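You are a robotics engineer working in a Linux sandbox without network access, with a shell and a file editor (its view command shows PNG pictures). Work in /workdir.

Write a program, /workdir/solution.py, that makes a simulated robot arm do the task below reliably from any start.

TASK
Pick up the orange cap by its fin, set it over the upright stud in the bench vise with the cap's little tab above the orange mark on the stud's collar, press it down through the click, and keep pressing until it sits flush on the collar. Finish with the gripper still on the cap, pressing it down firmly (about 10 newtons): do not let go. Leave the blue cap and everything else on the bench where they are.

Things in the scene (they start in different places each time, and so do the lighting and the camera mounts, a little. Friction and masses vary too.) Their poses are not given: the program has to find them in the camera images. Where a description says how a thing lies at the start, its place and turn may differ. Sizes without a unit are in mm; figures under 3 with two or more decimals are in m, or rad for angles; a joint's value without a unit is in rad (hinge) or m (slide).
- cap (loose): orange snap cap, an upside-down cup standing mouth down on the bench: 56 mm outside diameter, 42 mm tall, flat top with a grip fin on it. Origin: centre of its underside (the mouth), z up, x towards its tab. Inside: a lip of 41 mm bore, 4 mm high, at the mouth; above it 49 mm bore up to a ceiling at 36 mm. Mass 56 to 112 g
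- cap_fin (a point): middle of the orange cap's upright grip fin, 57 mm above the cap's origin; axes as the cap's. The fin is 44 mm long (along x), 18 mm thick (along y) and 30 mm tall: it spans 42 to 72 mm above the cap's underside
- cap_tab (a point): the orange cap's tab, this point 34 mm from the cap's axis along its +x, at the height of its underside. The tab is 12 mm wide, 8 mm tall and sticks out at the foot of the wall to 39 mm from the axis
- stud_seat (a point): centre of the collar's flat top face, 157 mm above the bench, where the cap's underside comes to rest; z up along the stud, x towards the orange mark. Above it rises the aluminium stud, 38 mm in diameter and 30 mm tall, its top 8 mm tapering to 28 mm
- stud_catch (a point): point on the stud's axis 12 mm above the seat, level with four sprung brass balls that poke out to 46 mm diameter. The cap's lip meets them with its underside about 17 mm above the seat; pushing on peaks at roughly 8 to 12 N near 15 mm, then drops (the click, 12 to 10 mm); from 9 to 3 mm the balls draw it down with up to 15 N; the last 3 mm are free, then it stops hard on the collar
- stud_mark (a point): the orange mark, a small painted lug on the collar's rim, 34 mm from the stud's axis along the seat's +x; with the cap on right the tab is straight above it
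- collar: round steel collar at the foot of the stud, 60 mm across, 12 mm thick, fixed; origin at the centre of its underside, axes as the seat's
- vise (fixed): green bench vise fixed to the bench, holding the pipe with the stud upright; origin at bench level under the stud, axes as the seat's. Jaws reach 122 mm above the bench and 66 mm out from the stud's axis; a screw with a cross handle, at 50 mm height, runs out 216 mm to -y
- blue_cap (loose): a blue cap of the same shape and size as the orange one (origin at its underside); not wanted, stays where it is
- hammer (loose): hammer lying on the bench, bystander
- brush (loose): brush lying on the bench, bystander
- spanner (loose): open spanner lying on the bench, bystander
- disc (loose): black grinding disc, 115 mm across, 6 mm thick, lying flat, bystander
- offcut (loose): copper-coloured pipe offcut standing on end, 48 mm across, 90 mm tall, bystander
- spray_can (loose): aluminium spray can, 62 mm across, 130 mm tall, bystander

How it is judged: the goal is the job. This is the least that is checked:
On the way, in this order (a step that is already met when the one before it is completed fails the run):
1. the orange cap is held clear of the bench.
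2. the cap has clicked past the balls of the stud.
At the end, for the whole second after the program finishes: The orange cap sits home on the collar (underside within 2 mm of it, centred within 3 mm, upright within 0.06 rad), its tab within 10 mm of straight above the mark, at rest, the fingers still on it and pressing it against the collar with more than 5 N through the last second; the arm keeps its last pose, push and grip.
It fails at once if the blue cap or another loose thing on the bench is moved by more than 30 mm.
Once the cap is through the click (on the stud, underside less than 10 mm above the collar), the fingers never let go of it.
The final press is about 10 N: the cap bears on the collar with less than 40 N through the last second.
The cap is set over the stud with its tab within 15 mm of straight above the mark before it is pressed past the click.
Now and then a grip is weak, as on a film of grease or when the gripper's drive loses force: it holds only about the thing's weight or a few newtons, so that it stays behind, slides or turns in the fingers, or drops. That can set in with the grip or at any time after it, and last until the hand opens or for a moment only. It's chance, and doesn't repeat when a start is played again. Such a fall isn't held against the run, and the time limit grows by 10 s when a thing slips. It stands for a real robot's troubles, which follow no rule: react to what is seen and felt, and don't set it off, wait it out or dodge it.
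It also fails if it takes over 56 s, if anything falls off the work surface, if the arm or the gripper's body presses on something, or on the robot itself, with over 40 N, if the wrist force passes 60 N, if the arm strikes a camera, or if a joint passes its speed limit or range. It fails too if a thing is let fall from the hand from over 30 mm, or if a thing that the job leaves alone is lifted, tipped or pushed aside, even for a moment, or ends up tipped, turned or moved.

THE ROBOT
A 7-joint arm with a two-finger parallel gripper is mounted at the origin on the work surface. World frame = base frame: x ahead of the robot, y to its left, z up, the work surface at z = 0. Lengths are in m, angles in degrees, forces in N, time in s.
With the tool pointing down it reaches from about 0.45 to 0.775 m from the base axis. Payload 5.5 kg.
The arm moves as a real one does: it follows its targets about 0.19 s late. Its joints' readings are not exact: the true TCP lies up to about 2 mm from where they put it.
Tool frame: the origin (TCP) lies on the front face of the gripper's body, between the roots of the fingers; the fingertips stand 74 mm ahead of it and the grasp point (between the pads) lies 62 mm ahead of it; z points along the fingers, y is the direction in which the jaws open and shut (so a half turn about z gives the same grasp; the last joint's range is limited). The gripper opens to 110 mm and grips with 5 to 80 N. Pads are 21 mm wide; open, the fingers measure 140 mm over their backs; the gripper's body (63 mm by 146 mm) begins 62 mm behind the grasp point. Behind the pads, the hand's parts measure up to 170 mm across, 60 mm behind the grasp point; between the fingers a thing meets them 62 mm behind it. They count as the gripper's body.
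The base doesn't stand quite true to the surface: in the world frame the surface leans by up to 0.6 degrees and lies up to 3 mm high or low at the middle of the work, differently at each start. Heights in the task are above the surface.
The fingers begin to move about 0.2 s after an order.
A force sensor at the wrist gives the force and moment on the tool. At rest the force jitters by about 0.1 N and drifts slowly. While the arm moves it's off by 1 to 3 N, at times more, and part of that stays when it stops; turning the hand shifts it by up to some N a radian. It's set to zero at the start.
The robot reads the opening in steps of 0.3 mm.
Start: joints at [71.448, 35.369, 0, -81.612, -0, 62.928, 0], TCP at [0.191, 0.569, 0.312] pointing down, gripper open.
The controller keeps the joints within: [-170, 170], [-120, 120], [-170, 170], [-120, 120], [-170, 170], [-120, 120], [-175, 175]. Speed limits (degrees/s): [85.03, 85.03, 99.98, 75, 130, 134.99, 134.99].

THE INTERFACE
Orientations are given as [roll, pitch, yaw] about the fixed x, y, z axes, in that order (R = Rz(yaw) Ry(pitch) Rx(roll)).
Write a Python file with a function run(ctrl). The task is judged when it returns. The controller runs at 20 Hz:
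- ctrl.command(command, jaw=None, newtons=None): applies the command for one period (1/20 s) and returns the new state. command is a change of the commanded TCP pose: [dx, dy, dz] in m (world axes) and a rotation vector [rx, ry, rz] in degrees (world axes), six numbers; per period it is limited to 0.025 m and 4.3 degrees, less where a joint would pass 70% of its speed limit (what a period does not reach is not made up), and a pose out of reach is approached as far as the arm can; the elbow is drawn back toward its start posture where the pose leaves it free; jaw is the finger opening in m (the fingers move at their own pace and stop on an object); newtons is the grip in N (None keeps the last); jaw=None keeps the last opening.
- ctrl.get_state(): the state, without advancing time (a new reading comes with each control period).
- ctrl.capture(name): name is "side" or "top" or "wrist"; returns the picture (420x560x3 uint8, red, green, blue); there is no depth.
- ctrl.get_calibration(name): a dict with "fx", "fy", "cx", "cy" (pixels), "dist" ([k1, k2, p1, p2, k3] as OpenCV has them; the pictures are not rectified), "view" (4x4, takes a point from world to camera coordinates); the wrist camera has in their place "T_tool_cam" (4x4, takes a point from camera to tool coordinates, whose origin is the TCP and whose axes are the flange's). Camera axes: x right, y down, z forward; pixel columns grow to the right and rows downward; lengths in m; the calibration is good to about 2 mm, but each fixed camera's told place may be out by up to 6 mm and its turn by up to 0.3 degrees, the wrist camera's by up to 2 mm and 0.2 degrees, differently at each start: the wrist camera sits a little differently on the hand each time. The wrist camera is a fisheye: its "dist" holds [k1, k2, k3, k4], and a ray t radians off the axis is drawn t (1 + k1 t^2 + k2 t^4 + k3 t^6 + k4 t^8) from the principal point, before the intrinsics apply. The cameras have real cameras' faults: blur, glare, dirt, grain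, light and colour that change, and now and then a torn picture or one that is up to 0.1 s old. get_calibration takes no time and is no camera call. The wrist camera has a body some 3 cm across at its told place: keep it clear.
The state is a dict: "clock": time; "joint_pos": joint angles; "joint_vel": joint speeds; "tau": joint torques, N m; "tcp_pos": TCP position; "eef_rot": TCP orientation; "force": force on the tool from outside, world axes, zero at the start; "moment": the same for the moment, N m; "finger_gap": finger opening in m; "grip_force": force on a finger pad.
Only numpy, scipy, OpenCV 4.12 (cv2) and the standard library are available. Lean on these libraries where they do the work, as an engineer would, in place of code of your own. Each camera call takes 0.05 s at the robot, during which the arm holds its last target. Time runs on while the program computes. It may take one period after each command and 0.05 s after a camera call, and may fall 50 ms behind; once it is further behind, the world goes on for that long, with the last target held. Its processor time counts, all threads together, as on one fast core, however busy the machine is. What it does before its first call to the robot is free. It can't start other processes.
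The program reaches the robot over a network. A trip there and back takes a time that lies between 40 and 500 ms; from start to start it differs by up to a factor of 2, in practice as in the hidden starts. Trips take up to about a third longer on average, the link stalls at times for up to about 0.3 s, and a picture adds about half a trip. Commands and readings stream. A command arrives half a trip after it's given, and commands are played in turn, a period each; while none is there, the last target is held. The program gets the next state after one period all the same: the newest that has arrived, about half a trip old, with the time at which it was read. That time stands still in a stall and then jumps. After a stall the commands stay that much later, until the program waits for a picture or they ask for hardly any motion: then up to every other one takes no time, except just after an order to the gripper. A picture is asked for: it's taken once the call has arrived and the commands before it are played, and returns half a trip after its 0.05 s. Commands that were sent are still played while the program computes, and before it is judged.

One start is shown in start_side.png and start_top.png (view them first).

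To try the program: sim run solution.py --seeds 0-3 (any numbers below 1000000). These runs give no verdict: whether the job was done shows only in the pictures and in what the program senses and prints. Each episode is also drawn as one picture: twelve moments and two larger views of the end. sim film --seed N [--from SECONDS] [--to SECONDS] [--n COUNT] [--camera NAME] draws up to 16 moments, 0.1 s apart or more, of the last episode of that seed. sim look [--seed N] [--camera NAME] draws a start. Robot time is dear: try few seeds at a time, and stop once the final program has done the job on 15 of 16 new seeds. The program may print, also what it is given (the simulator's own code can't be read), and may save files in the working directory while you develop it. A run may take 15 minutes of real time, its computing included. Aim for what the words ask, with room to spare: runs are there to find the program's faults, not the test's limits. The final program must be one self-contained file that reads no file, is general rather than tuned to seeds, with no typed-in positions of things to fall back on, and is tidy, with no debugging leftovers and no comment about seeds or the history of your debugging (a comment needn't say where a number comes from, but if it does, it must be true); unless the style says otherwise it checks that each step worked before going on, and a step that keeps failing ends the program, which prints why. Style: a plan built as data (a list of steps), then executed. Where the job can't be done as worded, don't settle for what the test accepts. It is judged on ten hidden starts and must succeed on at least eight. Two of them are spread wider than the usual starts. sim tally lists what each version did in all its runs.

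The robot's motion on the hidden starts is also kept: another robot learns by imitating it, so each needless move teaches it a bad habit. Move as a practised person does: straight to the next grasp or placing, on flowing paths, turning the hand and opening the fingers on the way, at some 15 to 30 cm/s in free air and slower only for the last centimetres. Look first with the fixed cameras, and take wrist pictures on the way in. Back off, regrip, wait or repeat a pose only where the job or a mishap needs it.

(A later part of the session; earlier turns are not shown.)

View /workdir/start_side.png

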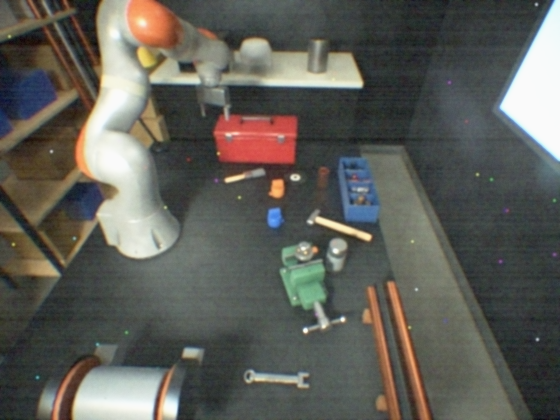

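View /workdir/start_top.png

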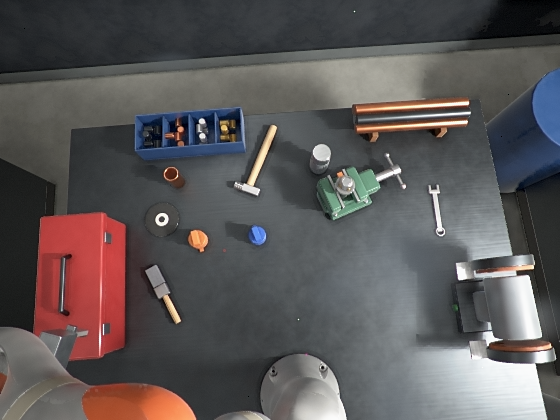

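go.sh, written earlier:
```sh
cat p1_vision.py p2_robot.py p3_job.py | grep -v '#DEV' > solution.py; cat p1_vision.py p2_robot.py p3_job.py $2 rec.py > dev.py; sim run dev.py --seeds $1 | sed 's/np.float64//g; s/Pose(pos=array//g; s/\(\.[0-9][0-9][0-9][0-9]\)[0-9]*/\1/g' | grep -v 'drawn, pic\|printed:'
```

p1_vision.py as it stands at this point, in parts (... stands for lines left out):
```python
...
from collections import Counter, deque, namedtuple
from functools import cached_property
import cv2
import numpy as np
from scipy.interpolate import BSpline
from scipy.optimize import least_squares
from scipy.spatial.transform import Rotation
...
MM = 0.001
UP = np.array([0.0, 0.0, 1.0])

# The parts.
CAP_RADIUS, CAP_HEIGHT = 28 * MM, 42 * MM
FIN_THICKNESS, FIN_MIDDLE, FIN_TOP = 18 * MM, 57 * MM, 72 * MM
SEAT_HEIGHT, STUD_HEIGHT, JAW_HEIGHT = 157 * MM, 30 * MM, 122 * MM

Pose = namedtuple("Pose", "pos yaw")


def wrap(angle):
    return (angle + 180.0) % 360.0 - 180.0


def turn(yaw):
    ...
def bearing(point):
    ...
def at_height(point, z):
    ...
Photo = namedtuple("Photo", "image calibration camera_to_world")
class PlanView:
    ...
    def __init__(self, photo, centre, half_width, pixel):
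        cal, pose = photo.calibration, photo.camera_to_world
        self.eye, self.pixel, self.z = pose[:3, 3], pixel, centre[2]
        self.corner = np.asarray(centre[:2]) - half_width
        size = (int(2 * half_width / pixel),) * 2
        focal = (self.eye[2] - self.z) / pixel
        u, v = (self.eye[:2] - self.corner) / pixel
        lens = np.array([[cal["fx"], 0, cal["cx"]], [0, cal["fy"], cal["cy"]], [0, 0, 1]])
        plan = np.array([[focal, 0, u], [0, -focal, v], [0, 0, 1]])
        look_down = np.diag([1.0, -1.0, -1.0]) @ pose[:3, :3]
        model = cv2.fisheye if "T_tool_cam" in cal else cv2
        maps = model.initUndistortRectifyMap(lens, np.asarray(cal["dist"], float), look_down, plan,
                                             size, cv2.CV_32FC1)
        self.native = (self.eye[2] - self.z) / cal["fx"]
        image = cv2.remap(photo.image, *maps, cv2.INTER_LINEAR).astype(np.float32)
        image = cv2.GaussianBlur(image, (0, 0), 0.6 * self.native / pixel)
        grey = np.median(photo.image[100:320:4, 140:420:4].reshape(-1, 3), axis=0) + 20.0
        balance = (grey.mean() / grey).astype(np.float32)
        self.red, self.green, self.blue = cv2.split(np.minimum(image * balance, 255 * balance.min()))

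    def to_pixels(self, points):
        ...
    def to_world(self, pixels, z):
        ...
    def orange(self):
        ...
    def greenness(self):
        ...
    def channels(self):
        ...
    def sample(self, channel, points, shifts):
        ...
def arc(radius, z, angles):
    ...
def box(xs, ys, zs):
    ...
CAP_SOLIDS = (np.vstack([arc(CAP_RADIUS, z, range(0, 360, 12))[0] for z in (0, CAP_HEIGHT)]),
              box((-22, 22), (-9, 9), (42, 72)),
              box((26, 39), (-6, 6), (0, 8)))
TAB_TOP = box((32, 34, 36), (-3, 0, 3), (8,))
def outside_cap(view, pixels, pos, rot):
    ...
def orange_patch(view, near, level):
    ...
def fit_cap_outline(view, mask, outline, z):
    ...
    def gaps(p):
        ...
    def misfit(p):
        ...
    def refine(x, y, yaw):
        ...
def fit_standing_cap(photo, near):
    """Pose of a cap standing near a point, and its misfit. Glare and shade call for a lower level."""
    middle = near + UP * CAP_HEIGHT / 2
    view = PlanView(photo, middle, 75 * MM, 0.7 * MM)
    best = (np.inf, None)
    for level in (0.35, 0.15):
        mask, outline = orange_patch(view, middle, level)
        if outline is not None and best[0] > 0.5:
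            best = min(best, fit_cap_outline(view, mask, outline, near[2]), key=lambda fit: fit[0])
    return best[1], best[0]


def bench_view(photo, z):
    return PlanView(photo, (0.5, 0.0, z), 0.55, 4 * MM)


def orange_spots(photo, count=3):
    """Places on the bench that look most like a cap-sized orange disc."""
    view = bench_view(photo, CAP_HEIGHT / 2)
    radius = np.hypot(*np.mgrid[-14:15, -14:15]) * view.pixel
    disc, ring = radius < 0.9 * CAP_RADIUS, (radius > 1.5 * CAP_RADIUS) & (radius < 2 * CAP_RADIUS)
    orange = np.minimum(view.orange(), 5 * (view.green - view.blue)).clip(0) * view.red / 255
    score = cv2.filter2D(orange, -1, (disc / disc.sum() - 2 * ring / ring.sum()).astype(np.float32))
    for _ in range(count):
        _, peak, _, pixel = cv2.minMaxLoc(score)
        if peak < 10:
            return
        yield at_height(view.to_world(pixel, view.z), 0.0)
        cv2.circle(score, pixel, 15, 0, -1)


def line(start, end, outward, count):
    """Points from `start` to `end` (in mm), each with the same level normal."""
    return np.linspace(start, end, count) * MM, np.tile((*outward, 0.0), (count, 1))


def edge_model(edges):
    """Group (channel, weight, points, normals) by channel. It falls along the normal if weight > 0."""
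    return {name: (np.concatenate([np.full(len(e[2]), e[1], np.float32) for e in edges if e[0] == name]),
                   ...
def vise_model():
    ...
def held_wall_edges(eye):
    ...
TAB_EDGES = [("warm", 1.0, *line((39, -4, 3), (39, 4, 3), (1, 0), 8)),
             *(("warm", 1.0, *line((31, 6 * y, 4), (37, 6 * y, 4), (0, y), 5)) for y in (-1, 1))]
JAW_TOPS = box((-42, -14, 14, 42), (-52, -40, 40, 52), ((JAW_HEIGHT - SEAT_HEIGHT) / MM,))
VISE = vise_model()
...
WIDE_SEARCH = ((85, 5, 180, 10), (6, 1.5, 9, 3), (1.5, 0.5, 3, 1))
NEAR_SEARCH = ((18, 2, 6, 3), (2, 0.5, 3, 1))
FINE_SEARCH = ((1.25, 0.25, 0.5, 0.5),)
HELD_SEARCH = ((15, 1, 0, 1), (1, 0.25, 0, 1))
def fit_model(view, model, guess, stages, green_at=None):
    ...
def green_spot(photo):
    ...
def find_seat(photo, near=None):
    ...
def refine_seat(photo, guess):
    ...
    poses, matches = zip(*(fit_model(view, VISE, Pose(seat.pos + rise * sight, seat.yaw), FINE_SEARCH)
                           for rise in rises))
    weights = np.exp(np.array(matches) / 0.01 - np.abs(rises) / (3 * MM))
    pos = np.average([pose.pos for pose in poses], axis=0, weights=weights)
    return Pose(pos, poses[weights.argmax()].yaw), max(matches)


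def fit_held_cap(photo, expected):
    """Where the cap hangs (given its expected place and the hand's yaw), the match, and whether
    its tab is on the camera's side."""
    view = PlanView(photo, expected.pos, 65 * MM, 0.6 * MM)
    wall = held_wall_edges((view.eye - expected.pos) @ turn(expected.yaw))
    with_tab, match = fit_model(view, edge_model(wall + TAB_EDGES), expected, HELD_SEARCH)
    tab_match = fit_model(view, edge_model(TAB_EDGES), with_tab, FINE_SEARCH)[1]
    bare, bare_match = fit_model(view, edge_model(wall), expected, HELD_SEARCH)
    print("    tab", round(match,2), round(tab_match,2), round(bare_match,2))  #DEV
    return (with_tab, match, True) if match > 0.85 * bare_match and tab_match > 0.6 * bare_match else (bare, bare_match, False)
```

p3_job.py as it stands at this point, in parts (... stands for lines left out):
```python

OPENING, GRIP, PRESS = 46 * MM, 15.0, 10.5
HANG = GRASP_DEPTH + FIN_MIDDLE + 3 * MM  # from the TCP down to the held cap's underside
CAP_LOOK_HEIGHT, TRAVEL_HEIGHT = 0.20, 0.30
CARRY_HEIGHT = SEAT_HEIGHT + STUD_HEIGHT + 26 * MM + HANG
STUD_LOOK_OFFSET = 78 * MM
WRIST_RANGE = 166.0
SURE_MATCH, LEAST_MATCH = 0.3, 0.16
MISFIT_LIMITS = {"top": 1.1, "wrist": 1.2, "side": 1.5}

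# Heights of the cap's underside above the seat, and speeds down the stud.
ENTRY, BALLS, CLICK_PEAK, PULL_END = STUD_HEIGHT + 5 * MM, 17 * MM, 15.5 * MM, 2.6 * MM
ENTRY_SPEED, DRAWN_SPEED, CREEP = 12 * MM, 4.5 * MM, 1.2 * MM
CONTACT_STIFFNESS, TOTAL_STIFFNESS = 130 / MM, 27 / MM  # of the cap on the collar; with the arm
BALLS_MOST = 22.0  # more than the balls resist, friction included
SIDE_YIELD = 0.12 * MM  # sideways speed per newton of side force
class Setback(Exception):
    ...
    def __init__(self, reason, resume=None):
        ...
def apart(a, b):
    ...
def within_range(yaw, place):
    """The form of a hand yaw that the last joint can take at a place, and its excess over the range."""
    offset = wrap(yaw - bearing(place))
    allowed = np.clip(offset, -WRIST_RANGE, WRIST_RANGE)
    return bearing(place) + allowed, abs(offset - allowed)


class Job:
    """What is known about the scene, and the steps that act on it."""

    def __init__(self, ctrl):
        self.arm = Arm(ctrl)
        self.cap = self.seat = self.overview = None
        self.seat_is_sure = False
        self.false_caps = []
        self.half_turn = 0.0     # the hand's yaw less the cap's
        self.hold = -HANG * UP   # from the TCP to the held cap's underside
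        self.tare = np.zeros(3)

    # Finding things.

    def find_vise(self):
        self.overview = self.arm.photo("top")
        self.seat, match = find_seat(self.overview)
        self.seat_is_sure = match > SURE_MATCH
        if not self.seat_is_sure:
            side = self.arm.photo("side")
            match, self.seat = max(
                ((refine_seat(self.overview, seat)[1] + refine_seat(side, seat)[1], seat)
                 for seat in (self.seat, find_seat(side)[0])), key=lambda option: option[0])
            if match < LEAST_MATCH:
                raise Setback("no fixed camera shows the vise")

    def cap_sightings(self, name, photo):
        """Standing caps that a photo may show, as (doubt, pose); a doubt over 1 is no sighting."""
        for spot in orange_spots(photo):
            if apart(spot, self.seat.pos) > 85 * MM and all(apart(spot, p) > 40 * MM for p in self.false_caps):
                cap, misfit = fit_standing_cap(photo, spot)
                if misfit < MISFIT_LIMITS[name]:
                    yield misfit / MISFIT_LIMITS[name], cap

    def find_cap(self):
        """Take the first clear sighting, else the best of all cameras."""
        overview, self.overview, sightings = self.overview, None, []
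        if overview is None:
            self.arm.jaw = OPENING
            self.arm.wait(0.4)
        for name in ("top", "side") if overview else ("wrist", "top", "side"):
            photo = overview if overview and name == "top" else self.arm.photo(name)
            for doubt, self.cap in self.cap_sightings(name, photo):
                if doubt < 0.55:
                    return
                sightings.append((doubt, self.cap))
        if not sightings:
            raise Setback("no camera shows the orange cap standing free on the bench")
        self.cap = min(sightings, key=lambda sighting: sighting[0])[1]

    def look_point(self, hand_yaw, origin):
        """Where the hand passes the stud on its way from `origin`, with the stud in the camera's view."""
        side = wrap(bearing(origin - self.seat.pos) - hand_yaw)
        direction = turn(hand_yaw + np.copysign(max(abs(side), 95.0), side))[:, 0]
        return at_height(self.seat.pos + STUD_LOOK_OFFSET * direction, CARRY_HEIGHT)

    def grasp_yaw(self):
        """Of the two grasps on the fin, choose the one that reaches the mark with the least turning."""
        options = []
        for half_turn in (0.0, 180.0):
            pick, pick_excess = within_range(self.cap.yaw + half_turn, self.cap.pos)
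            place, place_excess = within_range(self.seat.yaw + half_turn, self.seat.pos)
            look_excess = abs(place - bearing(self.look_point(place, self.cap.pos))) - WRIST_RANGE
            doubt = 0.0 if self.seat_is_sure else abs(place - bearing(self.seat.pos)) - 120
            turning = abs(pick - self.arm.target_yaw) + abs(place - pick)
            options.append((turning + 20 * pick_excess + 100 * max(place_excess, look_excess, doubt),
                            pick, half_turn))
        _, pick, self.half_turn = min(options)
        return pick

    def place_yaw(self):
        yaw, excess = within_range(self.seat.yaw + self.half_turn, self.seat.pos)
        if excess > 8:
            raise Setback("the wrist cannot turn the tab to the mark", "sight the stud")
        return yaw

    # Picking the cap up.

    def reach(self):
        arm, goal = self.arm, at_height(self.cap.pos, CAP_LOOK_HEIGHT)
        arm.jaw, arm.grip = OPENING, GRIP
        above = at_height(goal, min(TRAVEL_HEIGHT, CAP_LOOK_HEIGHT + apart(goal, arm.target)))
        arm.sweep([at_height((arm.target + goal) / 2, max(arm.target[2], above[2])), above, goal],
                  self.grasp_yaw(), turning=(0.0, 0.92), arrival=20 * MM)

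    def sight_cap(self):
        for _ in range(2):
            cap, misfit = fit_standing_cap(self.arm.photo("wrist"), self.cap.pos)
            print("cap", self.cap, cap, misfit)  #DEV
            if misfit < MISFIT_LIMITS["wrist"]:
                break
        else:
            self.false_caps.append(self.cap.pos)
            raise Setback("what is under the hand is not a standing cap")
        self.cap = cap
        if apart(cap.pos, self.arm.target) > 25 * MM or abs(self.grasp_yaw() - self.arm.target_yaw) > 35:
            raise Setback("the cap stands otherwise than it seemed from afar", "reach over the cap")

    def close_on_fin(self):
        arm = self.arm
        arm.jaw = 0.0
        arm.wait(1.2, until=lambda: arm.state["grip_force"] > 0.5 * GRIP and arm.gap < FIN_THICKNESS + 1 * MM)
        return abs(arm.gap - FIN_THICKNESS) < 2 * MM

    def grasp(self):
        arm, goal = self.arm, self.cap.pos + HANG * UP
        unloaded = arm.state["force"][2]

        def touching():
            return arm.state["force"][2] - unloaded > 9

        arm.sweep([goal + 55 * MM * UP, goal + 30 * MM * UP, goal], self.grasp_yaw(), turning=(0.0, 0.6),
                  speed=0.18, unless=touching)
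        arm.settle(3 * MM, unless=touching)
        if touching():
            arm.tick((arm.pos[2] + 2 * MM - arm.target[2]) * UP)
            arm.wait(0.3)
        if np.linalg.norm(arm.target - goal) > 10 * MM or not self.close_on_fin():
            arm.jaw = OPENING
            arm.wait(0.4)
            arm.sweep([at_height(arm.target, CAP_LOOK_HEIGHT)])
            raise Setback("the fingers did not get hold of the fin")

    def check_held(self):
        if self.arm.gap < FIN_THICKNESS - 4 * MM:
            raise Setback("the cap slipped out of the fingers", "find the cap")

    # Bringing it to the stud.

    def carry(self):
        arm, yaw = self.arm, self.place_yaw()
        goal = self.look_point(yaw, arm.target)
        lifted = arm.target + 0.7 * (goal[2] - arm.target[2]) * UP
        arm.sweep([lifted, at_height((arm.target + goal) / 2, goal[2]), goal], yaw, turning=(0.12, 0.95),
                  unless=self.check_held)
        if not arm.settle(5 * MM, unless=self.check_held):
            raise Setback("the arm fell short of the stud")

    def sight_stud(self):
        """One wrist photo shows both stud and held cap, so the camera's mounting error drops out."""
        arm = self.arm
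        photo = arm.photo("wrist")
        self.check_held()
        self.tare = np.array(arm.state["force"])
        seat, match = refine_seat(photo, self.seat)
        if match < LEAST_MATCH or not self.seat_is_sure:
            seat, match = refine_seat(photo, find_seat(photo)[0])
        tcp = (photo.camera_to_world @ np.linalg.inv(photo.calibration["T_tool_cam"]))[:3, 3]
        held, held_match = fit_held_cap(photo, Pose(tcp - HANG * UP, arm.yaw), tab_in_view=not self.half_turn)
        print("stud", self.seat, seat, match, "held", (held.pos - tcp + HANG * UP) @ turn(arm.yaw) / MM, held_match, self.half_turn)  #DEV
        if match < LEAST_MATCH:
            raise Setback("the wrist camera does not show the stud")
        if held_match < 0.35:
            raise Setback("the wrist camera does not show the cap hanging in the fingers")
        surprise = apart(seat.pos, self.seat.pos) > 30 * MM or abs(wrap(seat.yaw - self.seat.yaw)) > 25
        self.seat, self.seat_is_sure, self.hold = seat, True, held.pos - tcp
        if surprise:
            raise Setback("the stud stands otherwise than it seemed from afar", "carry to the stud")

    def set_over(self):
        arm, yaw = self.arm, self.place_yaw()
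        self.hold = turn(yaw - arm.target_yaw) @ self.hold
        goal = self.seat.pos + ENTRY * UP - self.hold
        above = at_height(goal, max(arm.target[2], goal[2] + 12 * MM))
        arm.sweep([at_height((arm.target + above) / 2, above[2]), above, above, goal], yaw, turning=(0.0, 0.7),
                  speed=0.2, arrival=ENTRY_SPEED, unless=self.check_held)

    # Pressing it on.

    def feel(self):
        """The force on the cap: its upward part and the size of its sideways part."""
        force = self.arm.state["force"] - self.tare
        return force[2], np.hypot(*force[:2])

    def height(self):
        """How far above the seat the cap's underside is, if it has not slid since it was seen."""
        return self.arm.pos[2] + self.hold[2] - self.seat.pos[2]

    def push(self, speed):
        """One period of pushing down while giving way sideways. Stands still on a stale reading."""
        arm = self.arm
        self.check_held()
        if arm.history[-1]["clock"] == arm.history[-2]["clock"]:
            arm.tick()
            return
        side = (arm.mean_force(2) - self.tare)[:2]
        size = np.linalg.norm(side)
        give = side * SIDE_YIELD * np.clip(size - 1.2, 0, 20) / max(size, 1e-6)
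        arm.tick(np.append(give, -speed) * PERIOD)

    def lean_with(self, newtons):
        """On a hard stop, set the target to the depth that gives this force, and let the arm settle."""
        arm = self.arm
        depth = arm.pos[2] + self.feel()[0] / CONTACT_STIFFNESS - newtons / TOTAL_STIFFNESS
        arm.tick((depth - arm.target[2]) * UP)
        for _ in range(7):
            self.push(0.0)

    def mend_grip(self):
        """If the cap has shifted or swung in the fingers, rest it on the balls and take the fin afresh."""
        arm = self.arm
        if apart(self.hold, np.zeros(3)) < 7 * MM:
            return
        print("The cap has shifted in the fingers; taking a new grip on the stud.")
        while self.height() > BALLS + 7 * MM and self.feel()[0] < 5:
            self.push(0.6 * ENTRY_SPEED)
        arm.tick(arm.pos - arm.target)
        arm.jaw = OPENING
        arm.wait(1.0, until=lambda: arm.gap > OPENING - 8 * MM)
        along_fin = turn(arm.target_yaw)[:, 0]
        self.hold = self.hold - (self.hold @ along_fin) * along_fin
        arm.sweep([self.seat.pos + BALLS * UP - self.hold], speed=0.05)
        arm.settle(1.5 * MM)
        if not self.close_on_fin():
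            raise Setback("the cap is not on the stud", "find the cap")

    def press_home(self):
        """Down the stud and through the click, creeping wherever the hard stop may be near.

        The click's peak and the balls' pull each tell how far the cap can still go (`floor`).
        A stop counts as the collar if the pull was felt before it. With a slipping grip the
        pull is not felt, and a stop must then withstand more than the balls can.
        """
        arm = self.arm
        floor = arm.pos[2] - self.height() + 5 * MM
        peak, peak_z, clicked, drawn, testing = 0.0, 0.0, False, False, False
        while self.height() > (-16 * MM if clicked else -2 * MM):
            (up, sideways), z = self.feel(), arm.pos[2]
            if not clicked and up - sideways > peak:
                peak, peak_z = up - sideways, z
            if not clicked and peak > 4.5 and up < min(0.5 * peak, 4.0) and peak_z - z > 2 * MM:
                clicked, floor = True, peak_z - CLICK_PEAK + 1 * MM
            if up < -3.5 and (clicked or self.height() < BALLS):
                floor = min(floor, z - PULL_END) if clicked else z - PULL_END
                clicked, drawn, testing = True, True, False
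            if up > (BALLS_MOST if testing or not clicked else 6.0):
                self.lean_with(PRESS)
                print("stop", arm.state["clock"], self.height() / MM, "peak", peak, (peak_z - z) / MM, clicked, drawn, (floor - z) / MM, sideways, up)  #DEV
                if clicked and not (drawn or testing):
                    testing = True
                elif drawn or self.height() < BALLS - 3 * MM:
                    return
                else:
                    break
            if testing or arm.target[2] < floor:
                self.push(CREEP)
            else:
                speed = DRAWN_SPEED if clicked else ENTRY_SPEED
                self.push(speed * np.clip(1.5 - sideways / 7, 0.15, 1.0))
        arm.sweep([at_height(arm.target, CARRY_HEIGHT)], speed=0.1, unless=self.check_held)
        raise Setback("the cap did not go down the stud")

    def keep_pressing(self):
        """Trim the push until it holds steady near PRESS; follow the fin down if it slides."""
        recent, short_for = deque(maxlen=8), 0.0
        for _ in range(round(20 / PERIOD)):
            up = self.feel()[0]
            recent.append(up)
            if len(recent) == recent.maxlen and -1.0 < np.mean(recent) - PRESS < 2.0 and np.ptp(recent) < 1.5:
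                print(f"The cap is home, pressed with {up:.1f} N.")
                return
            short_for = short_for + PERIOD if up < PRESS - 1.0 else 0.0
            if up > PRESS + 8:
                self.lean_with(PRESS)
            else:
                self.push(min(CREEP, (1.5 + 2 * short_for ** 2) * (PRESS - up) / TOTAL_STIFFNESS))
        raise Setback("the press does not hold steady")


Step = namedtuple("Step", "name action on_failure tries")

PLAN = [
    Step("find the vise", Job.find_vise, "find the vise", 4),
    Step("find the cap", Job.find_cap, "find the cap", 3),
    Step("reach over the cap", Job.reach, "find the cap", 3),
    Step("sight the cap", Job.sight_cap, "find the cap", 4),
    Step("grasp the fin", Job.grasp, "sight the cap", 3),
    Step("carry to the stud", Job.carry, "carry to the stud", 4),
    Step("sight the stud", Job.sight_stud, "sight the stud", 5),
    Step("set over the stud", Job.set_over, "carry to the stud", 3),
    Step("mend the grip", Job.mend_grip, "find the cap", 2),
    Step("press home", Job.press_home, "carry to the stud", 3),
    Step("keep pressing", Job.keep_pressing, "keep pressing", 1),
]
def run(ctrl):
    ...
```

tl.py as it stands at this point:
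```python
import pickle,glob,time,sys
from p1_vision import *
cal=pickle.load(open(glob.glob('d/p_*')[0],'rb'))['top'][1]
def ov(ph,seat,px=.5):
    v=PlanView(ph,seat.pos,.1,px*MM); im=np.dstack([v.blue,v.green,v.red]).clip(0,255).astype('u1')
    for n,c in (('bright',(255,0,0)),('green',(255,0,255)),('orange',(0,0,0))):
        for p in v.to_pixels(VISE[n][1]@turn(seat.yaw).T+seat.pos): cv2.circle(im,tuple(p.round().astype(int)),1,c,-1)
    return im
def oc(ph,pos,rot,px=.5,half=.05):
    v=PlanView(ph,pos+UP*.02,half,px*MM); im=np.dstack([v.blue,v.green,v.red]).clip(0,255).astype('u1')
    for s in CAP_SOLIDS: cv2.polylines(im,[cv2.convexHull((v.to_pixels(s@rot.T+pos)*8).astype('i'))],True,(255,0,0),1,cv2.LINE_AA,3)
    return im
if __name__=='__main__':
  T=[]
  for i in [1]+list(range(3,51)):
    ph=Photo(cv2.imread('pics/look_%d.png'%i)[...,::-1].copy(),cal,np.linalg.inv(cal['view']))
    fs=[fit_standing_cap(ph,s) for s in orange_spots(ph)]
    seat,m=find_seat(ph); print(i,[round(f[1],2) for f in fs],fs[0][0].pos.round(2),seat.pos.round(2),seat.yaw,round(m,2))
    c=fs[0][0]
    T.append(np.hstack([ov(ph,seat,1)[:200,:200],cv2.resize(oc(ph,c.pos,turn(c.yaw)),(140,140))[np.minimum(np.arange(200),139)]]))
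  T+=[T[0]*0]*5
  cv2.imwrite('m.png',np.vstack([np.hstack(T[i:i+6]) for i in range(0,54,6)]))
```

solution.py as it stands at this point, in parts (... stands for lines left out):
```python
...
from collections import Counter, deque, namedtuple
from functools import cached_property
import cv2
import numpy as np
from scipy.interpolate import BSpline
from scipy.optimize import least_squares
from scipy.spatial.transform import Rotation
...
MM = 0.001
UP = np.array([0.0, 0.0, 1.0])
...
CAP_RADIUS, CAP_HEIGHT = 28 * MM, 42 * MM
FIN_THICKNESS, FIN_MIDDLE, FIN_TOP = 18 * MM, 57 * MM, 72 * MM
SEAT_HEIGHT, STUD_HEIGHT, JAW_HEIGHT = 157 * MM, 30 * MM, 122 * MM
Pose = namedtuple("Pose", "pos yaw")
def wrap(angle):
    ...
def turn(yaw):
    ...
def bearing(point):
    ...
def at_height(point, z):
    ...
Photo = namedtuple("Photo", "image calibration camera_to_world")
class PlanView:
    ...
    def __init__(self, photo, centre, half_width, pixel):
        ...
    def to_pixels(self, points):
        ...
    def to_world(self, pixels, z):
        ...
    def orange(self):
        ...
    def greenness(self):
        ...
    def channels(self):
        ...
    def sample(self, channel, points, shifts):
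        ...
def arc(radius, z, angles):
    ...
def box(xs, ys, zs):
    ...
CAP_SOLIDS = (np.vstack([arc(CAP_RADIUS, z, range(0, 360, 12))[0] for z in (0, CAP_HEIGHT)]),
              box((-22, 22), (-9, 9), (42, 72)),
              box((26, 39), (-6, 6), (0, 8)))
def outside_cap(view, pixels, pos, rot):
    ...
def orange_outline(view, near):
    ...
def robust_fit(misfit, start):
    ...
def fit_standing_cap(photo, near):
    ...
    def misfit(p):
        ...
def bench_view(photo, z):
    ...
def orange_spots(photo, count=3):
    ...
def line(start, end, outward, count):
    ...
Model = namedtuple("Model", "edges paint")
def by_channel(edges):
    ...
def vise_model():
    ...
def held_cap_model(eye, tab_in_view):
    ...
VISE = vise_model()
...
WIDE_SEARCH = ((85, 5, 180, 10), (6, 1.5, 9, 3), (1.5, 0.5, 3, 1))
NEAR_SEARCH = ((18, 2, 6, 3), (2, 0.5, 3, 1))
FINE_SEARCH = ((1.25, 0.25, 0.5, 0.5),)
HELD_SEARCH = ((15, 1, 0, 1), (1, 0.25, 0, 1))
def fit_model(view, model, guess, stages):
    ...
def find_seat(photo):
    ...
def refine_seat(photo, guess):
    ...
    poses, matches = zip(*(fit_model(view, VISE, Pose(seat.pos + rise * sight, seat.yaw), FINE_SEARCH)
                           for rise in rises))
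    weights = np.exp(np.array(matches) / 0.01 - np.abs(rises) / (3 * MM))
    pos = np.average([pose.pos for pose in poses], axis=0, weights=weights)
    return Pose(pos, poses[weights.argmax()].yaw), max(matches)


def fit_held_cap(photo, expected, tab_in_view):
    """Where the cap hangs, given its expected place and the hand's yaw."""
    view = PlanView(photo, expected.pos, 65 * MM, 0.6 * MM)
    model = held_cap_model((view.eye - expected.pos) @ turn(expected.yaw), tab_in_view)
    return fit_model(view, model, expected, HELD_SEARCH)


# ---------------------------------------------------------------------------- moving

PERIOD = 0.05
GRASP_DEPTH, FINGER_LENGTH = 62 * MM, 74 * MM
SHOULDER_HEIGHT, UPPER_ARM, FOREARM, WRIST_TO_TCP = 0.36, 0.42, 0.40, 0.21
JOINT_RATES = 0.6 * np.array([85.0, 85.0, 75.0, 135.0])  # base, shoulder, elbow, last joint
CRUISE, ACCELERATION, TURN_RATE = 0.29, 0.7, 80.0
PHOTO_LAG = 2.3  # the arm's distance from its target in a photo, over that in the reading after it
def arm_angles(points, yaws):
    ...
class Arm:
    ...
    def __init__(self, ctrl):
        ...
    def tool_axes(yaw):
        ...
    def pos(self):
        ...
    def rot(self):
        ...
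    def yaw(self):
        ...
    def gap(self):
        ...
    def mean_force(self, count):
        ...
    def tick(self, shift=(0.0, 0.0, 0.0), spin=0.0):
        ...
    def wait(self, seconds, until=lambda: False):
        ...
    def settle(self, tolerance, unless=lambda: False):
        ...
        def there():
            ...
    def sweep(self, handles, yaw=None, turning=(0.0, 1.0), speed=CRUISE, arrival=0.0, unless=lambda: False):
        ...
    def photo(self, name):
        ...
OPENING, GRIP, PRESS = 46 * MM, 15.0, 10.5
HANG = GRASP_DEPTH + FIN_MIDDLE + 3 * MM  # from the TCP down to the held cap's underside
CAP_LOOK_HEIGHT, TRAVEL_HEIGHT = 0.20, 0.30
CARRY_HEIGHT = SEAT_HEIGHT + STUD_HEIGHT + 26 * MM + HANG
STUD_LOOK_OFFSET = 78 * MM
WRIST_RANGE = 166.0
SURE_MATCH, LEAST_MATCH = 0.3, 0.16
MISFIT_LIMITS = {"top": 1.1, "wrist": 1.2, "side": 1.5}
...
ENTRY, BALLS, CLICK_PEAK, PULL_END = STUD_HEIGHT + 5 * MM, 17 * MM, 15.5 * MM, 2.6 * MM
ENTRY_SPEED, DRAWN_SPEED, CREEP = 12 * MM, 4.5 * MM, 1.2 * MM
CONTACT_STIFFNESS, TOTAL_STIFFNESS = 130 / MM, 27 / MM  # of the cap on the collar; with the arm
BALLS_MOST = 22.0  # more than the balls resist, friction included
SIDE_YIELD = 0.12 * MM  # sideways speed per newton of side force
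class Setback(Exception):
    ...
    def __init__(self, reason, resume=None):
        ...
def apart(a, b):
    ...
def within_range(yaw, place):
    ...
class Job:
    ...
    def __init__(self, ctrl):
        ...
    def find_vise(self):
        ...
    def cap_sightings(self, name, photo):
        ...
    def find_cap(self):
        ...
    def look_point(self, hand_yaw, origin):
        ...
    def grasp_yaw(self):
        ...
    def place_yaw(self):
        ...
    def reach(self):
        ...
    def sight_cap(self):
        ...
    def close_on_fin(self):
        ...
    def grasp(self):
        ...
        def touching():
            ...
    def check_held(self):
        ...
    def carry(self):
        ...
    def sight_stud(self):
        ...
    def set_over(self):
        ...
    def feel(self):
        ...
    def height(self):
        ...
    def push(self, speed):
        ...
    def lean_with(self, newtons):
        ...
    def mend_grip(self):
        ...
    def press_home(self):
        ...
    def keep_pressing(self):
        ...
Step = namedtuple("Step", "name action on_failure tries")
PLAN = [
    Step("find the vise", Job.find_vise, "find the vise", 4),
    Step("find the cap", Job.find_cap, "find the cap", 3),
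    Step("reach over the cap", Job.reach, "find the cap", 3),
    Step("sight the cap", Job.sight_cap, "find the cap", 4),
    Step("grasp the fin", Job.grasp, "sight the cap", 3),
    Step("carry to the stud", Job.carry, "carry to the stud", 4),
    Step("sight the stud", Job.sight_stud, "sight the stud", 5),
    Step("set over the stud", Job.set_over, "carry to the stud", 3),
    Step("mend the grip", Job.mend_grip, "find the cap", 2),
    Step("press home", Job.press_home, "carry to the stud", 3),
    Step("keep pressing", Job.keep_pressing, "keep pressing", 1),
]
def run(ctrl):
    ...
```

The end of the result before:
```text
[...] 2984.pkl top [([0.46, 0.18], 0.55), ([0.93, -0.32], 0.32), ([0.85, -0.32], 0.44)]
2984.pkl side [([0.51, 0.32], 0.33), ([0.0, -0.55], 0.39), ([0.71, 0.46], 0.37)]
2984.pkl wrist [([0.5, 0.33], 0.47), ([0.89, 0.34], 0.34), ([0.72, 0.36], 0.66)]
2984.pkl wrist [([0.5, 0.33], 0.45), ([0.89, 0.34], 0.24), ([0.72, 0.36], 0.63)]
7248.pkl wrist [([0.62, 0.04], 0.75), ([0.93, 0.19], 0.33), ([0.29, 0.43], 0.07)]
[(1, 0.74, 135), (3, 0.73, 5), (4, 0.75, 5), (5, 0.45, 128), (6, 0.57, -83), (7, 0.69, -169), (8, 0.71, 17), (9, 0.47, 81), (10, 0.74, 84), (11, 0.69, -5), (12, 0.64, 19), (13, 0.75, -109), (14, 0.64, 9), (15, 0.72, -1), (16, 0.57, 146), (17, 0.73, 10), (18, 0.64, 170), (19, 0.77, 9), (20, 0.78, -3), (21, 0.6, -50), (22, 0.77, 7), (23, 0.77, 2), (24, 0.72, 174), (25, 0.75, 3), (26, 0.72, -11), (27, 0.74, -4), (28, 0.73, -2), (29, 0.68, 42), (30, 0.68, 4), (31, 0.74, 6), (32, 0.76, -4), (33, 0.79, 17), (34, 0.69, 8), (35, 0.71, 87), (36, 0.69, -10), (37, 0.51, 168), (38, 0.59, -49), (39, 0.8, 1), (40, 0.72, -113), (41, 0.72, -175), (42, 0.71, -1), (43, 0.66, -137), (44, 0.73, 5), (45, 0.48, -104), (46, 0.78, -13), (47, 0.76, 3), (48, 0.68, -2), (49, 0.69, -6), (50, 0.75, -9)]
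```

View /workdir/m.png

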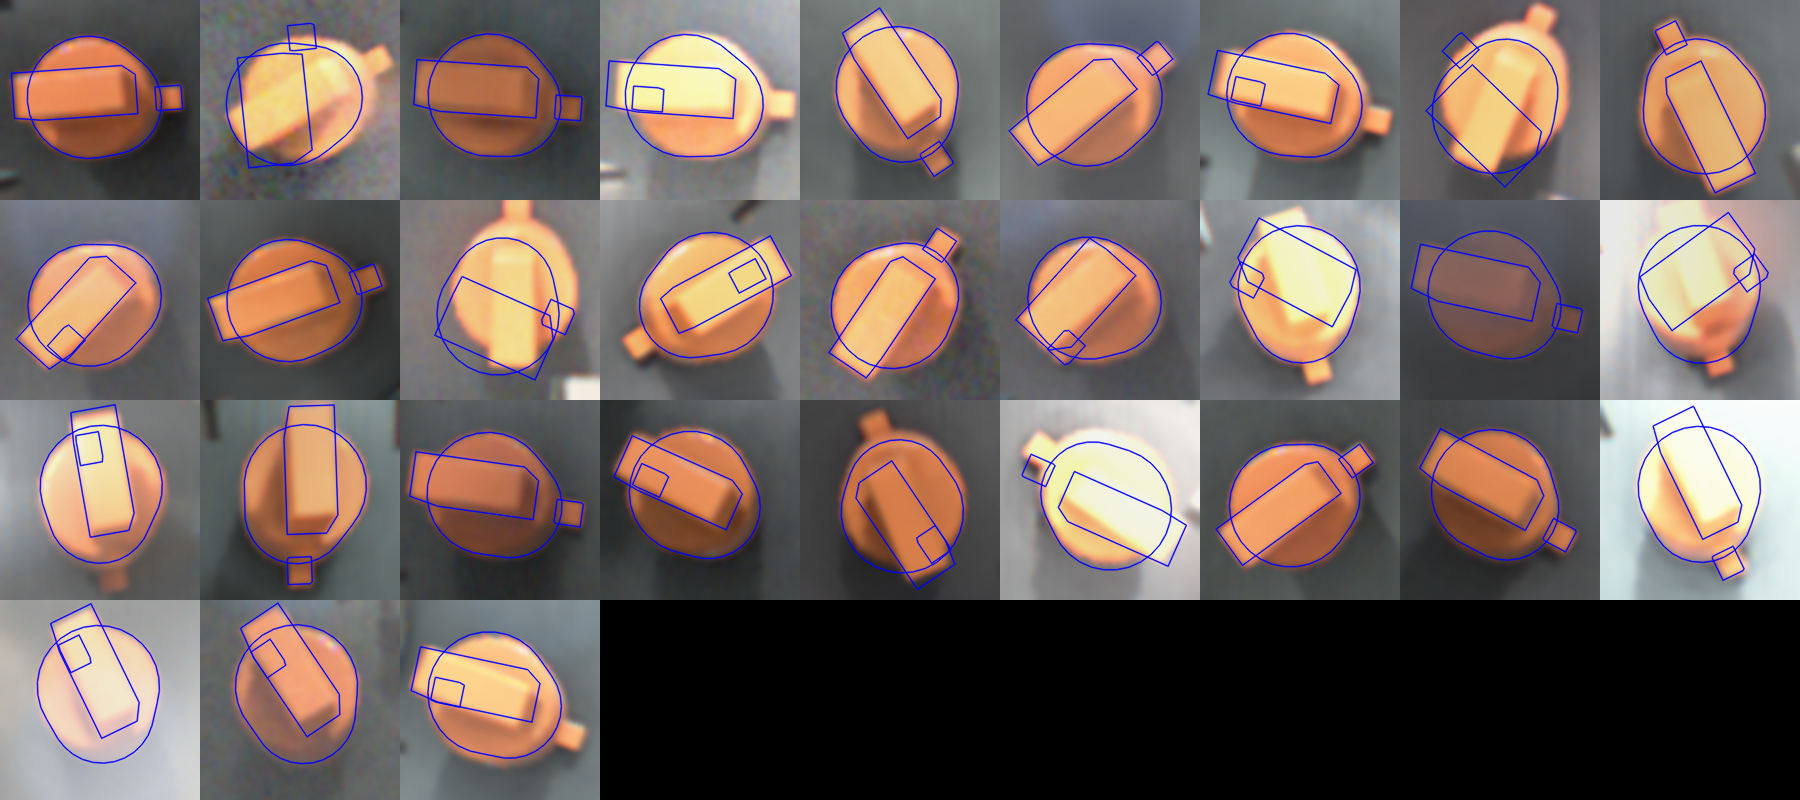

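```bash
cd /workdir; cat > td.py <<'E'
import pickle,glob,sys
import p1_vision as V
from tl import *
F=sorted(glob.glob('d/r_*')); LV=(.5,.42,.35,.25,.15,.1)
for k,f in enumerate(F):
    L=pickle.load(open(f,'rb')); P=L['photos']; top=Photo(*P[0][1]); c,m=fit_standing_cap(top,next(orange_spots(top)))
    ph=Photo(*[p for p in P if p[0]=='wrist'][0][1]); v=PlanView(ph,c.pos+UP*.021,.075,.7*MM); o=[]
    for l in LV:
        m,p=fit_cap_outline(v,*orange_patch(v,c.pos+UP*.021,l),0); o.append('%.2f/%4.0f'%(m,wrap(p.yaw-c.yaw)))
    print('%2d'%k,*o)
E
python3 td.py > a.txt; sed -i 's/cv2.split(np.minimum(image \* balance, 255 \* balance.min()))/cv2.split(image * balance)/' p1_vision.py; python3 td.py > b.txt; paste a.txt b.txt
```

```text
 0 0.74/  -0 0.53/  -0 0.50/  -0 0.38/  -0 0.36/  -1 0.42/  -1	 0 0.73/   0 0.53/   0 0.48/  -0 0.39/   0 0.37/  -1 0.41/  -1
 1 0.49/   4 0.67/   4 0.75/   4 1.12/   5 1.87/  37 2.04/   7	 1 0.50/   3 0.50/   3 0.71/   4 1.01/   5 1.50/   0 2.05/  -9
 2 0.53/   2 0.49/   3 0.45/   3 0.39/   3 0.35/   3 0.48/   3	 2 0.55/  -3 0.48/  -4 0.43/  -3 0.39/  -3 0.35/  -3 0.48/  -3
 3 0.70/  -1 0.63/  -1 0.47/  -1 0.46/  -1 0.37/  -1 0.56/  -1	 3 0.62/  -2 0.60/  -1 0.45/  -1 0.41/  -2 0.35/  -1 0.53/  -1
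 4 0.63/  -4 0.51/  -4 0.46/  -4 0.40/  -4 0.38/  -4 0.35/  -3	 4 0.67/  -4 0.52/  -3 0.48/  -4 0.42/  -3 0.37/  -3 0.36/  -4
 5 0.48/  -0 0.44/  -0 0.42/   0 0.37/   1 0.35/   1 0.34/   1	 5 0.50/  -0 0.47/   0 0.44/   0 0.37/   0 0.35/   1 0.33/   1
 6 0.54/   2 0.51/   2 0.45/   1 0.44/   1 0.38/   1 0.36/   1	 6 0.54/   2 0.51/   2 0.45/   1 0.44/   1 0.38/   1 0.37/   1
 7 0.34/   4 0.33/   4 0.34/   4 0.32/   5 0.33/   4 0.36/   5	 7 0.36/   4 0.36/   4 0.34/   4 0.33/   4 0.34/   5 0.34/   4
 8 0.33/  -1 0.29/  -1 0.28/  -1 0.30/  -0 0.30/  -0 0.33/  -0	 8 0.36/  -1 0.32/  -1 0.31/  -1 0.28/  -0 0.26/  -0 0.31/  -0
 9 0.53/   1 0.51/   1 0.48/   3 0.46/   3 0.36/   4 0.46/   5	 9 0.53/   1 0.49/   2 0.46/   1 0.42/   2 0.39/   4 0.38/   4
10 0.56/  -2 0.50/  -2 0.49/  -2 0.44/  -1 0.39/  -1 0.36/  -1	10 0.56/  -2 0.50/  -2 0.49/  -2 0.44/  -1 0.39/  -1 0.36/  -1
11 0.30/   1 0.32/   1 0.28/   1 0.67/   1 1.81/   0 1.83/ -75	11 0.31/   1 0.31/   1 0.31/   2 0.34/   1 1.48/ 142 1.71/ -27
12 0.41/   1 0.36/   0 0.33/   1 0.31/   0 0.27/   0 0.27/   0	12 0.41/   1 0.37/   1 0.35/   1 0.30/  -0 0.30/   0 0.26/   0
13 0.45/   1 0.43/   1 0.42/   1 0.42/   1 0.67/   2 0.84/   3	13 0.45/   1 0.41/   1 0.45/   1 0.42/   1 0.66/   2 0.79/   3
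14 0.61/   3 0.55/   3 0.44/   3 0.40/   4 0.37/   5 0.42/   5	14 1.13/  56 0.56/   3 0.53/   3 0.41/   4 0.36/   5 0.38/   4
15 1.39/   2 1.31/   1 1.20/   1 0.43/   2 0.46/   2 0.46/   2	15 1.35/   1 0.81/   1 0.52/   1 0.42/   1 0.45/   2 0.45/   2
16 0.75/  -9 0.57/  -9 0.48/  -9 0.42/  -9 0.41/  -9 0.39/  -9	16 0.75/  -9 0.57/  -9 0.48/  -9 0.42/  -9 0.41/  -9 0.39/  -9
17 1.93/   5 1.69/   4 1.80/-117 1.77/  83 1.71/  95 2.24/   9	17 0.50/  -1 0.55/  -1 0.71/  -0 1.37/-114 2.58/ -32 2.64/ -69
18 0.52/   2 0.42/   2 0.41/   2 0.38/   2 0.52/   2 0.94/   2	18 0.47/   2 0.47/   3 0.42/   2 0.38/   2 0.36/   2 0.92/   1
19 0.45/  -2 0.39/  -2 0.39/  -2 0.35/  -1 0.34/  -2 0.36/  -1	19 0.45/  -2 0.39/  -2 0.39/  -2 0.35/  -1 0.34/  -2 0.36/  -1
20 0.67/  -2 0.62/  -2 0.48/  -2 0.38/  -2 0.36/  -1 0.35/  -1	20 0.67/  -2 0.62/  -2 0.48/  -2 0.38/  -2 0.36/  -1 0.35/  -1
21 0.69/  -2 0.53/  -0 0.52/   1 0.46/   1 0.41/   0 0.39/   2	21 0.69/  -2 0.53/  -0 0.52/   1 0.46/   1 0.41/   0 0.39/   2
22 0.35/   1 0.32/   1 0.31/   1 0.27/   1 0.27/   1 0.24/   1	22 0.35/   1 0.32/   1 0.31/   1 0.27/   1 0.27/   1 0.24/   1
23 1.97/-132 1.96/-162 1.49/   3 0.91/   2 0.44/   1 1.94/ 133	23 1.89/  21 0.74/   2 0.61/   2 0.53/   2 0.44/   1 1.64/  -1
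24 0.49/  -0 0.48/  -1 0.42/  -1 0.43/  -1 0.42/  -1 0.41/  -1	24 0.49/  -0 0.48/  -1 0.42/  -1 0.43/  -1 0.42/  -1 0.41/  -1
25 0.64/  -4 0.57/  -3 0.52/  -3 0.42/  -3 0.35/  -2 0.32/  -2	25 0.64/  -4 0.57/  -3 0.52/  -3 0.42/  -3 0.35/  -2 0.32/  -2
26 1.67/ -18 1.63/ -19 1.52/ -16 1.23/ -12 0.54/ -11 0.34/ -10	26 1.67/ -18 1.63/ -19 1.52/ -16 1.23/ -12 0.54/ -11 0.34/ -10
27 1.53/  48 1.00/   7 1.00/   6 0.97/   3 2.33/ 166 2.56/ -13	27 1.58/  56 1.39/  34 1.01/   8 0.98/   3 2.26/ 112 2.67/ -61
28 1.09/   1 1.07/   2 0.91/  -1 0.68/  -0 0.69/   0 0.73/  -0	28 1.09/   1 1.07/   2 0.91/  -1 0.68/  -0 0.69/   0 0.73/  -0
29 0.54/   2 0.48/   2 0.48/   1 0.45/   1 0.44/   1 0.40/   1	29 0.54/   2 0.48/   2 0.48/   1 0.45/   1 0.44/   1 0.40/   1
```

```bash
cd /workdir; python3 - <<'E'
s=open('p1_vision.py').read()
s=s.replace("for level in (0.35, 0.15):","for level in (0.27, 0.45, 0.13):").replace("Glare and shade call for a lower level.","Glare, flare and shade each\n    call for another level of orange, so several are tried.")
a=s.index("def fit_held_cap")
s=s[:a]+'''def fit_held_cap(photo, expected, tab_in_view):
    """Where the cap hangs (given its expected place and the hand's yaw), how well its wall
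    matches, and how well a tab on the camera's side does, as a share of that."""
    view = PlanView(photo, expected.pos, 65 * MM, 0.6 * MM)
    wall = held_wall_edges((view.eye - expected.pos) @ turn(expected.yaw))
    with_tab, _ = fit_model(view, edge_model(wall + TAB_EDGES), expected, HELD_SEARCH)
    _, tab_match = fit_model(view, edge_model(TAB_EDGES), with_tab, FINE_SEARCH)
    bare, match = fit_model(view, edge_model(wall), expected, HELD_SEARCH)
    return with_tab if tab_in_view else bare, match, tab_match / max(match, 0.01)
'''
a=s.index("def orange_spots"); b=s.index("def line(")
s=s[:a]+'''def orange_spots(photo, count=3):
    """Places within reach that look most like a cap-sized orange disc, with their strengths."""
    view = bench_view(photo, CAP_HEIGHT / 2)
    radius = np.hypot(*np.mgrid[-14:15, -14:15]) * view.pixel
    disc, ring = radius < 0.9 * CAP_RADIUS, (radius > 1.5 * CAP_RADIUS) & (radius < 2 * CAP_RADIUS)
    orange = np.minimum(view.orange(), 5 * (view.green - view.blue)).clip(0) * view.red / 255
    score = cv2.filter2D(orange, -1, (disc / disc.sum() - 2 * ring / ring.sum()).astype(np.float32))
    ys, xs = np.indices(score.shape) * view.pixel + view.corner[::-1, None, None]
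    score[(np.hypot(xs, ys) < REACH[0]) | (np.hypot(xs, ys) > REACH[1])] = 0
    for _ in range(count):
        _, strength, _, pixel = cv2.minMaxLoc(score)
        if strength < 5:
            return
        yield at_height(view.to_world(pixel, view.z), 0.0), strength
        cv2.circle(score, pixel, 15, 0, -1)


'''+s[b:]
s=s.replace("\nPose = named","REACH = (0.3, 0.82)  # distances from the base axis between which a cap is looked for\n\nPose = named")
open('p1_vision.py','w').write(s)

s=open('p3_job.py').read()
s=s.replace('''SURE_MATCH, LEAST_MATCH = 0.3, 0.16
MISFIT_LIMITS = {"top": 1.1, "wrist": 1.2, "side": 1.5}''','''SURE_MATCH, FAIR_MATCH, LEAST_MATCH = 0.3, 0.18, 0.08
MISFIT_LIMITS = {"top": 1.1, "wrist": 1.2, "side": 1.3}''')
s=s.replace("            if match < LEAST_MATCH:\n                raise Setback(\"no fixed","            if match < FAIR_MATCH:\n                raise Setback(\"no fixed")
a=s.index('        """Standing caps that'); b=s.index("    def find_cap")
s=s[:a]+'''        """Standing caps that a photo may show, as (doubt, pose)."""
        spots = list(orange_spots(photo))
        for spot, strength in spots:
            if apart(spot, self.seat.pos) > 85 * MM and all(apart(spot, p) > 40 * MM for p in self.false_caps):
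                cap, misfit = fit_standing_cap(photo, spot)
                if misfit < MISFIT_LIMITS[name]:
                    yield misfit / MISFIT_LIMITS[name] * spots[0][1] / strength, cap

'''+s[b:]
a=s.index("    def sight_cap"); b=s.index("    def close_on_fin")
s=s[:a]+'''    def sight_cap(self):
        arm = self.arm
        cap, misfit = fit_standing_cap(arm.photo("wrist"), self.cap.pos)
        print("cap", self.cap, cap, misfit)  #DEV
        if misfit > MISFIT_LIMITS["wrist"]:  # glare moves with the point of view
            arm.sweep([arm.target + turn(arm.target_yaw) @ (0.0, 30 * MM, 20 * MM)])
            arm.settle(5 * MM)
            cap, misfit = fit_standing_cap(arm.photo("wrist"), self.cap.pos)
            print("cap2", self.cap, cap, misfit)  #DEV
        if misfit > MISFIT_LIMITS["wrist"]:
            self.false_caps.append(self.cap.pos)
            raise Setback("what is under the hand is not a standing cap")
        self.cap = cap
        if apart(cap.pos, arm.target) > 45 * MM or abs(self.grasp_yaw() - arm.target_yaw) > 35:
            raise Setback("the cap stands otherwise than it seemed from afar", "reach over the cap")

'''+s[b:]
a=s.index("    def sight_stud"); b=s.index("    def set_over")
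s=s[:a]+'''    def locate_stud(self, photo):
        """The seat in a wrist photo. A faint match will do only where the fixed cameras agree with it."""
        seat, match = refine_seat(photo, self.seat)
        if self.seat_is_sure and match > LEAST_MATCH:
            return seat
        for near in (self.seat.pos, None):
            other, other_match = refine_seat(photo, find_seat(photo, near)[0])
            if other_match > max(match, FAIR_MATCH):
                seat, match = other, other_match
            if match > SURE_MATCH:
                break
        return seat if match > 1.5 * LEAST_MATCH else None

    def sight_stud(self):
        """One wrist photo shows both stud and held cap, so the camera's mounting error drops out."""
        arm = self.arm
        photo = arm.photo("wrist")
        self.check_held()
        self.tare = np.array(arm.state["force"])
        tcp = (photo.camera_to_world @ np.linalg.inv(photo.calibration["T_tool_cam"]))[:3, 3]
        held, match, tab_share = fit_held_cap(photo, Pose(tcp - HANG * UP, arm.yaw), not self.half_turn)
        seat = self.locate_stud(photo)
        print("stud", self.seat, seat, "held", (held.pos - tcp + HANG * UP) @ turn(arm.yaw) / MM, match, tab_share, self.half_turn)  #DEV
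        if seat is None or match < 0.25:
            self.look_side = -self.look_side
            raise Setback("the wrist camera does not show both stud and cap; trying the other side")
        surprise = apart(seat.pos, self.seat.pos) > 30 * MM or abs(wrap(seat.yaw - self.seat.yaw)) > 25
        self.seat, self.seat_is_sure, self.hold = seat, True, held.pos - tcp
        if surprise:
            raise Setback("the stud stands otherwise than it seemed from afar")
        if tab_share > 0.75 if self.half_turn else tab_share < 0.3:
            self.half_turn = 180.0 - self.half_turn
            raise Setback("the tab is at the other end of the fin")

'''+s[b:]
s=s.replace('Job.sight_stud, "sight the stud", 5)','Job.sight_stud, "carry to the stud", 4)').replace('mark", "sight the stud")','mark")')
s=s.replace("    def look_point(self, hand_yaw, origin):","    def look_point(self, hand_yaw):").replace("on its way from `origin`, with","on its way from the cap's place, with")
s=s.replace("side = wrap(bearing(origin - self.seat.pos) - hand_yaw)","side = self.look_side * wrap(bearing(self.cap.pos - self.seat.pos) - hand_yaw)")
s=s.replace("self.look_point(place, self.cap.pos)","self.look_point(place)").replace("self.look_point(yaw, arm.target)","self.look_point(yaw)")
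s=s.replace("        self.half_turn = 0.0     #","        self.look_side = 1       # -1: look at the stud from its far side\n        self.half_turn = 0.0     #")
open('p3_job.py','w').write(s)
for f in ('tl.py','ta.py'):
    s=open(f).read().replace("next(orange_spots(top))","next(orange_spots(top))[0]").replace("for s in orange_spots(ph)","for s,_ in orange_spots(ph)"); open(f,'w').write(s)
E
python3 tl.py | sed 's/np.float64//g' | awk '{print $1,$2,$3}' | tr '\n' ';'; echo; bash go.sh 23-24 f_after.py;  bash go.sh 26 f_after.py; bash go.sh 0-1 f_after.py
```

```text
1 [(0.22), (1.95),;3 [(0.21), (1.7),;4 [(0.22), (2.06),;5 [(0.19), (0.44),;6 [(0.35), (0.83),;7 [(0.29), (1.89),;8 [(0.3), (1.88),;9 [(0.73), (1.08),;10 [(0.21), (1.93),;11 [(0.2), (0.59),;12 [(0.27), (1.98),;13 [(0.34), (2.08),;14 [(0.23), (2.27),;15 [(0.17), (1.96),;16 [(0.42), (1.06),;17 [(0.24), (2.21),;18 [(0.23), (1.77),;19 [(0.17), (2.26),;20 [(0.22), (1.95),;21 [(0.25), (0.86),;22 [(0.18), (2.24),;23 [(0.27), (2.17),;24 [(0.23), (2.07),;25 [(0.2), (2.1),;26 [(0.26), (2.05),;27 [(0.25), (1.69),;28 [(0.24), (2.05),;29 [(0.27), (0.84),;30 [(0.19), (0.84),;31 [(0.29), (1.89),;32 [(0.25), (2.35),;33 [(0.23), (2.24),;34 [(0.2), (0.68),;35 [(0.16), (1.82),;36 [(0.27), (2.05),;37 [(0.37), (0.83),;38 [(0.23), (1.93),;39 [(0.18), (1.99),;40 [(0.18), (2.01),;41 [(0.24), (2.24),;42 [(0.18), (2.08),;43 [(0.17), (2.08),;44 [(0.17), (1.93),;45 [(0.28), (0.9),;46 [(0.23), (2.21),;47 [(0.19), (1.99),;48 [(0.18), (2.0),;49 [(0.27), (1.97),;50 [(0.23), (2.08),;
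seed 23: ran (17.15 s, 0.22 s of it while the program computed)
  peaks (forces smoothed over 0.04 s; joint_speed as a share of its limit): {'wrist_N': 15.13, 'joint_speed': 0.34}
    cap ([0.5209, 0.3352, 0.        ]), yaw=(66.6957)) ([0.5182, 0.3369, 0.        ]), yaw=(62.6746)) 0.3465
    stud ([ 0.6185, -0.1825,  0.157 ]), yaw=(-23.0)) ([ 0.6194, -0.1784,  0.1621 ]), yaw=(-22.0)) held [ 2.9502 -1.1919  0.        ] 0.7084 0.9356 0.0
    stop 12.6417 -2.1506 peak 14.9791 15.5759 True True 0.8128 2.0480 6.7590
    The cap is home, pressed with 11.9 N.
    after [11.6 11.3 11.2 11.3 11.1 11.4]
    /workdir/d/r_1799223631932.pkl
seed 24: ran (17.99 s, 0.23 s of it while the program computed)
  peaks (forces smoothed over 0.04 s; joint_speed as a share of its limit): {'wrist_N': 12.69, 'joint_speed': 0.57}
    cap ([0.5945, 0.2816, 0.        ]), yaw=(-147.3084)) ([0.6007, 0.2705, 0.        ]), yaw=(-146.5047)) 0.4207
    stud ([ 0.6095, -0.0925,  0.157 ]), yaw=(0.0)) ([ 0.6188, -0.0978,  0.1558]), yaw=(0.0)) held [2.9987 2.2516 0.        ] 0.7016 0.9321 0.0
    stop 14.175 -1.9504 peak 9.6246 14.1537 True True -0.3462 1.3092 7.1699
    The cap is home, pressed with 10.0 N.
    after [10.4 10.4 10.2 10.4 10.5 10.4]
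    /workdir/d/r_1799223632767.pkl
2 run
seed 26: ran (19.09 s, 0.2 s of it while the program computed)
  peaks (forces smoothed over 0.04 s; joint_speed as a share of its limit): {'wrist_N': 14.91, 'joint_speed': 0.55}
    cap ([0.6127, 0.0503, 0.        ]), yaw=(-118.7492)) ([0.6185, 0.0465, 0.        ]), yaw=(-115.6539)) 1.0078
    stud ([ 0.591 , -0.1445,  0.157 ]), yaw=(12.0)) ([ 0.5997  , -0.1472,  0.1594]), yaw=(12.0)) held [3.1074 1.3805 0.        ] 0.7609 0.1681 180.0
    stop 14.8083 -1.7592 peak 14.6897 15.5910 True True 0.6412 1.4043 6.6385
    The cap is home, pressed with 9.5 N.
    after [ 9.6 10.   9.9  9.9  9.8  9.8]
    /workdir/d/r_1799223647390.pkl
1 run
seed 0: ran (16.06 s, 0.12 s of it while the program computed)
  peaks (forces smoothed over 0.04 s; joint_speed as a share of its limit): {'wrist_N': 14.76, 'joint_speed': 0.33}
    cap ([0.4608 , 0.2372, 0.        ]), yaw=(4.0722)) ([0.4527, 0.2336, 0.        ]), yaw=(1.8676)) 0.3546
    stud ([ 0.5225, -0.126 ,  0.157 ]), yaw=(-25.0)) ([ 0.5169, -0.1273,  0.1591]), yaw=(-24.0)) held [ 2.7175 -2.8705  0.        ] 0.6566 0.8325 0.0
    stop 12.7833 -4.3240 peak 9.2760 15.4800 True True 0.0336 1.2685 6.5745
    The cap is home, pressed with 10.6 N.
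    after [10.3 10.1 10.1 10.  10.   9.9]
    /workdir/d/r_1799223662419.pkl
seed 1: ran (14.98 s, 0.12 s of it while the program computed)
  peaks (forces smoothed over 0.04 s; joint_speed as a share of its limit): {'wrist_N': 13.54, 'joint_speed': 0.38}
    cap ([0.4469, 0.3361, 0.        ]), yaw=(12.9580)) ([0.4518, 0.3255, 0.        ]), yaw=(5.0468)) 0.3963
    stud ([ 0.535, -0.045,  0.157]), yaw=(26.0)) ([ 0.5388, -0.0533,  0.1583]), yaw=(25.5)) held [-0.0111  1.1179  0.        ] 0.7410 1.1204 0.0
    stop 11.725 -2.1013 peak 12.9087 15.0022 True True 0.2625 0.7358 6.4249
    The cap is home, pressed with 9.7 N.
    after [ 9.7  9.9  9.9  9.9 10.  10.1]
    /workdir/d/r_1799223661260.pkl
2 run
```

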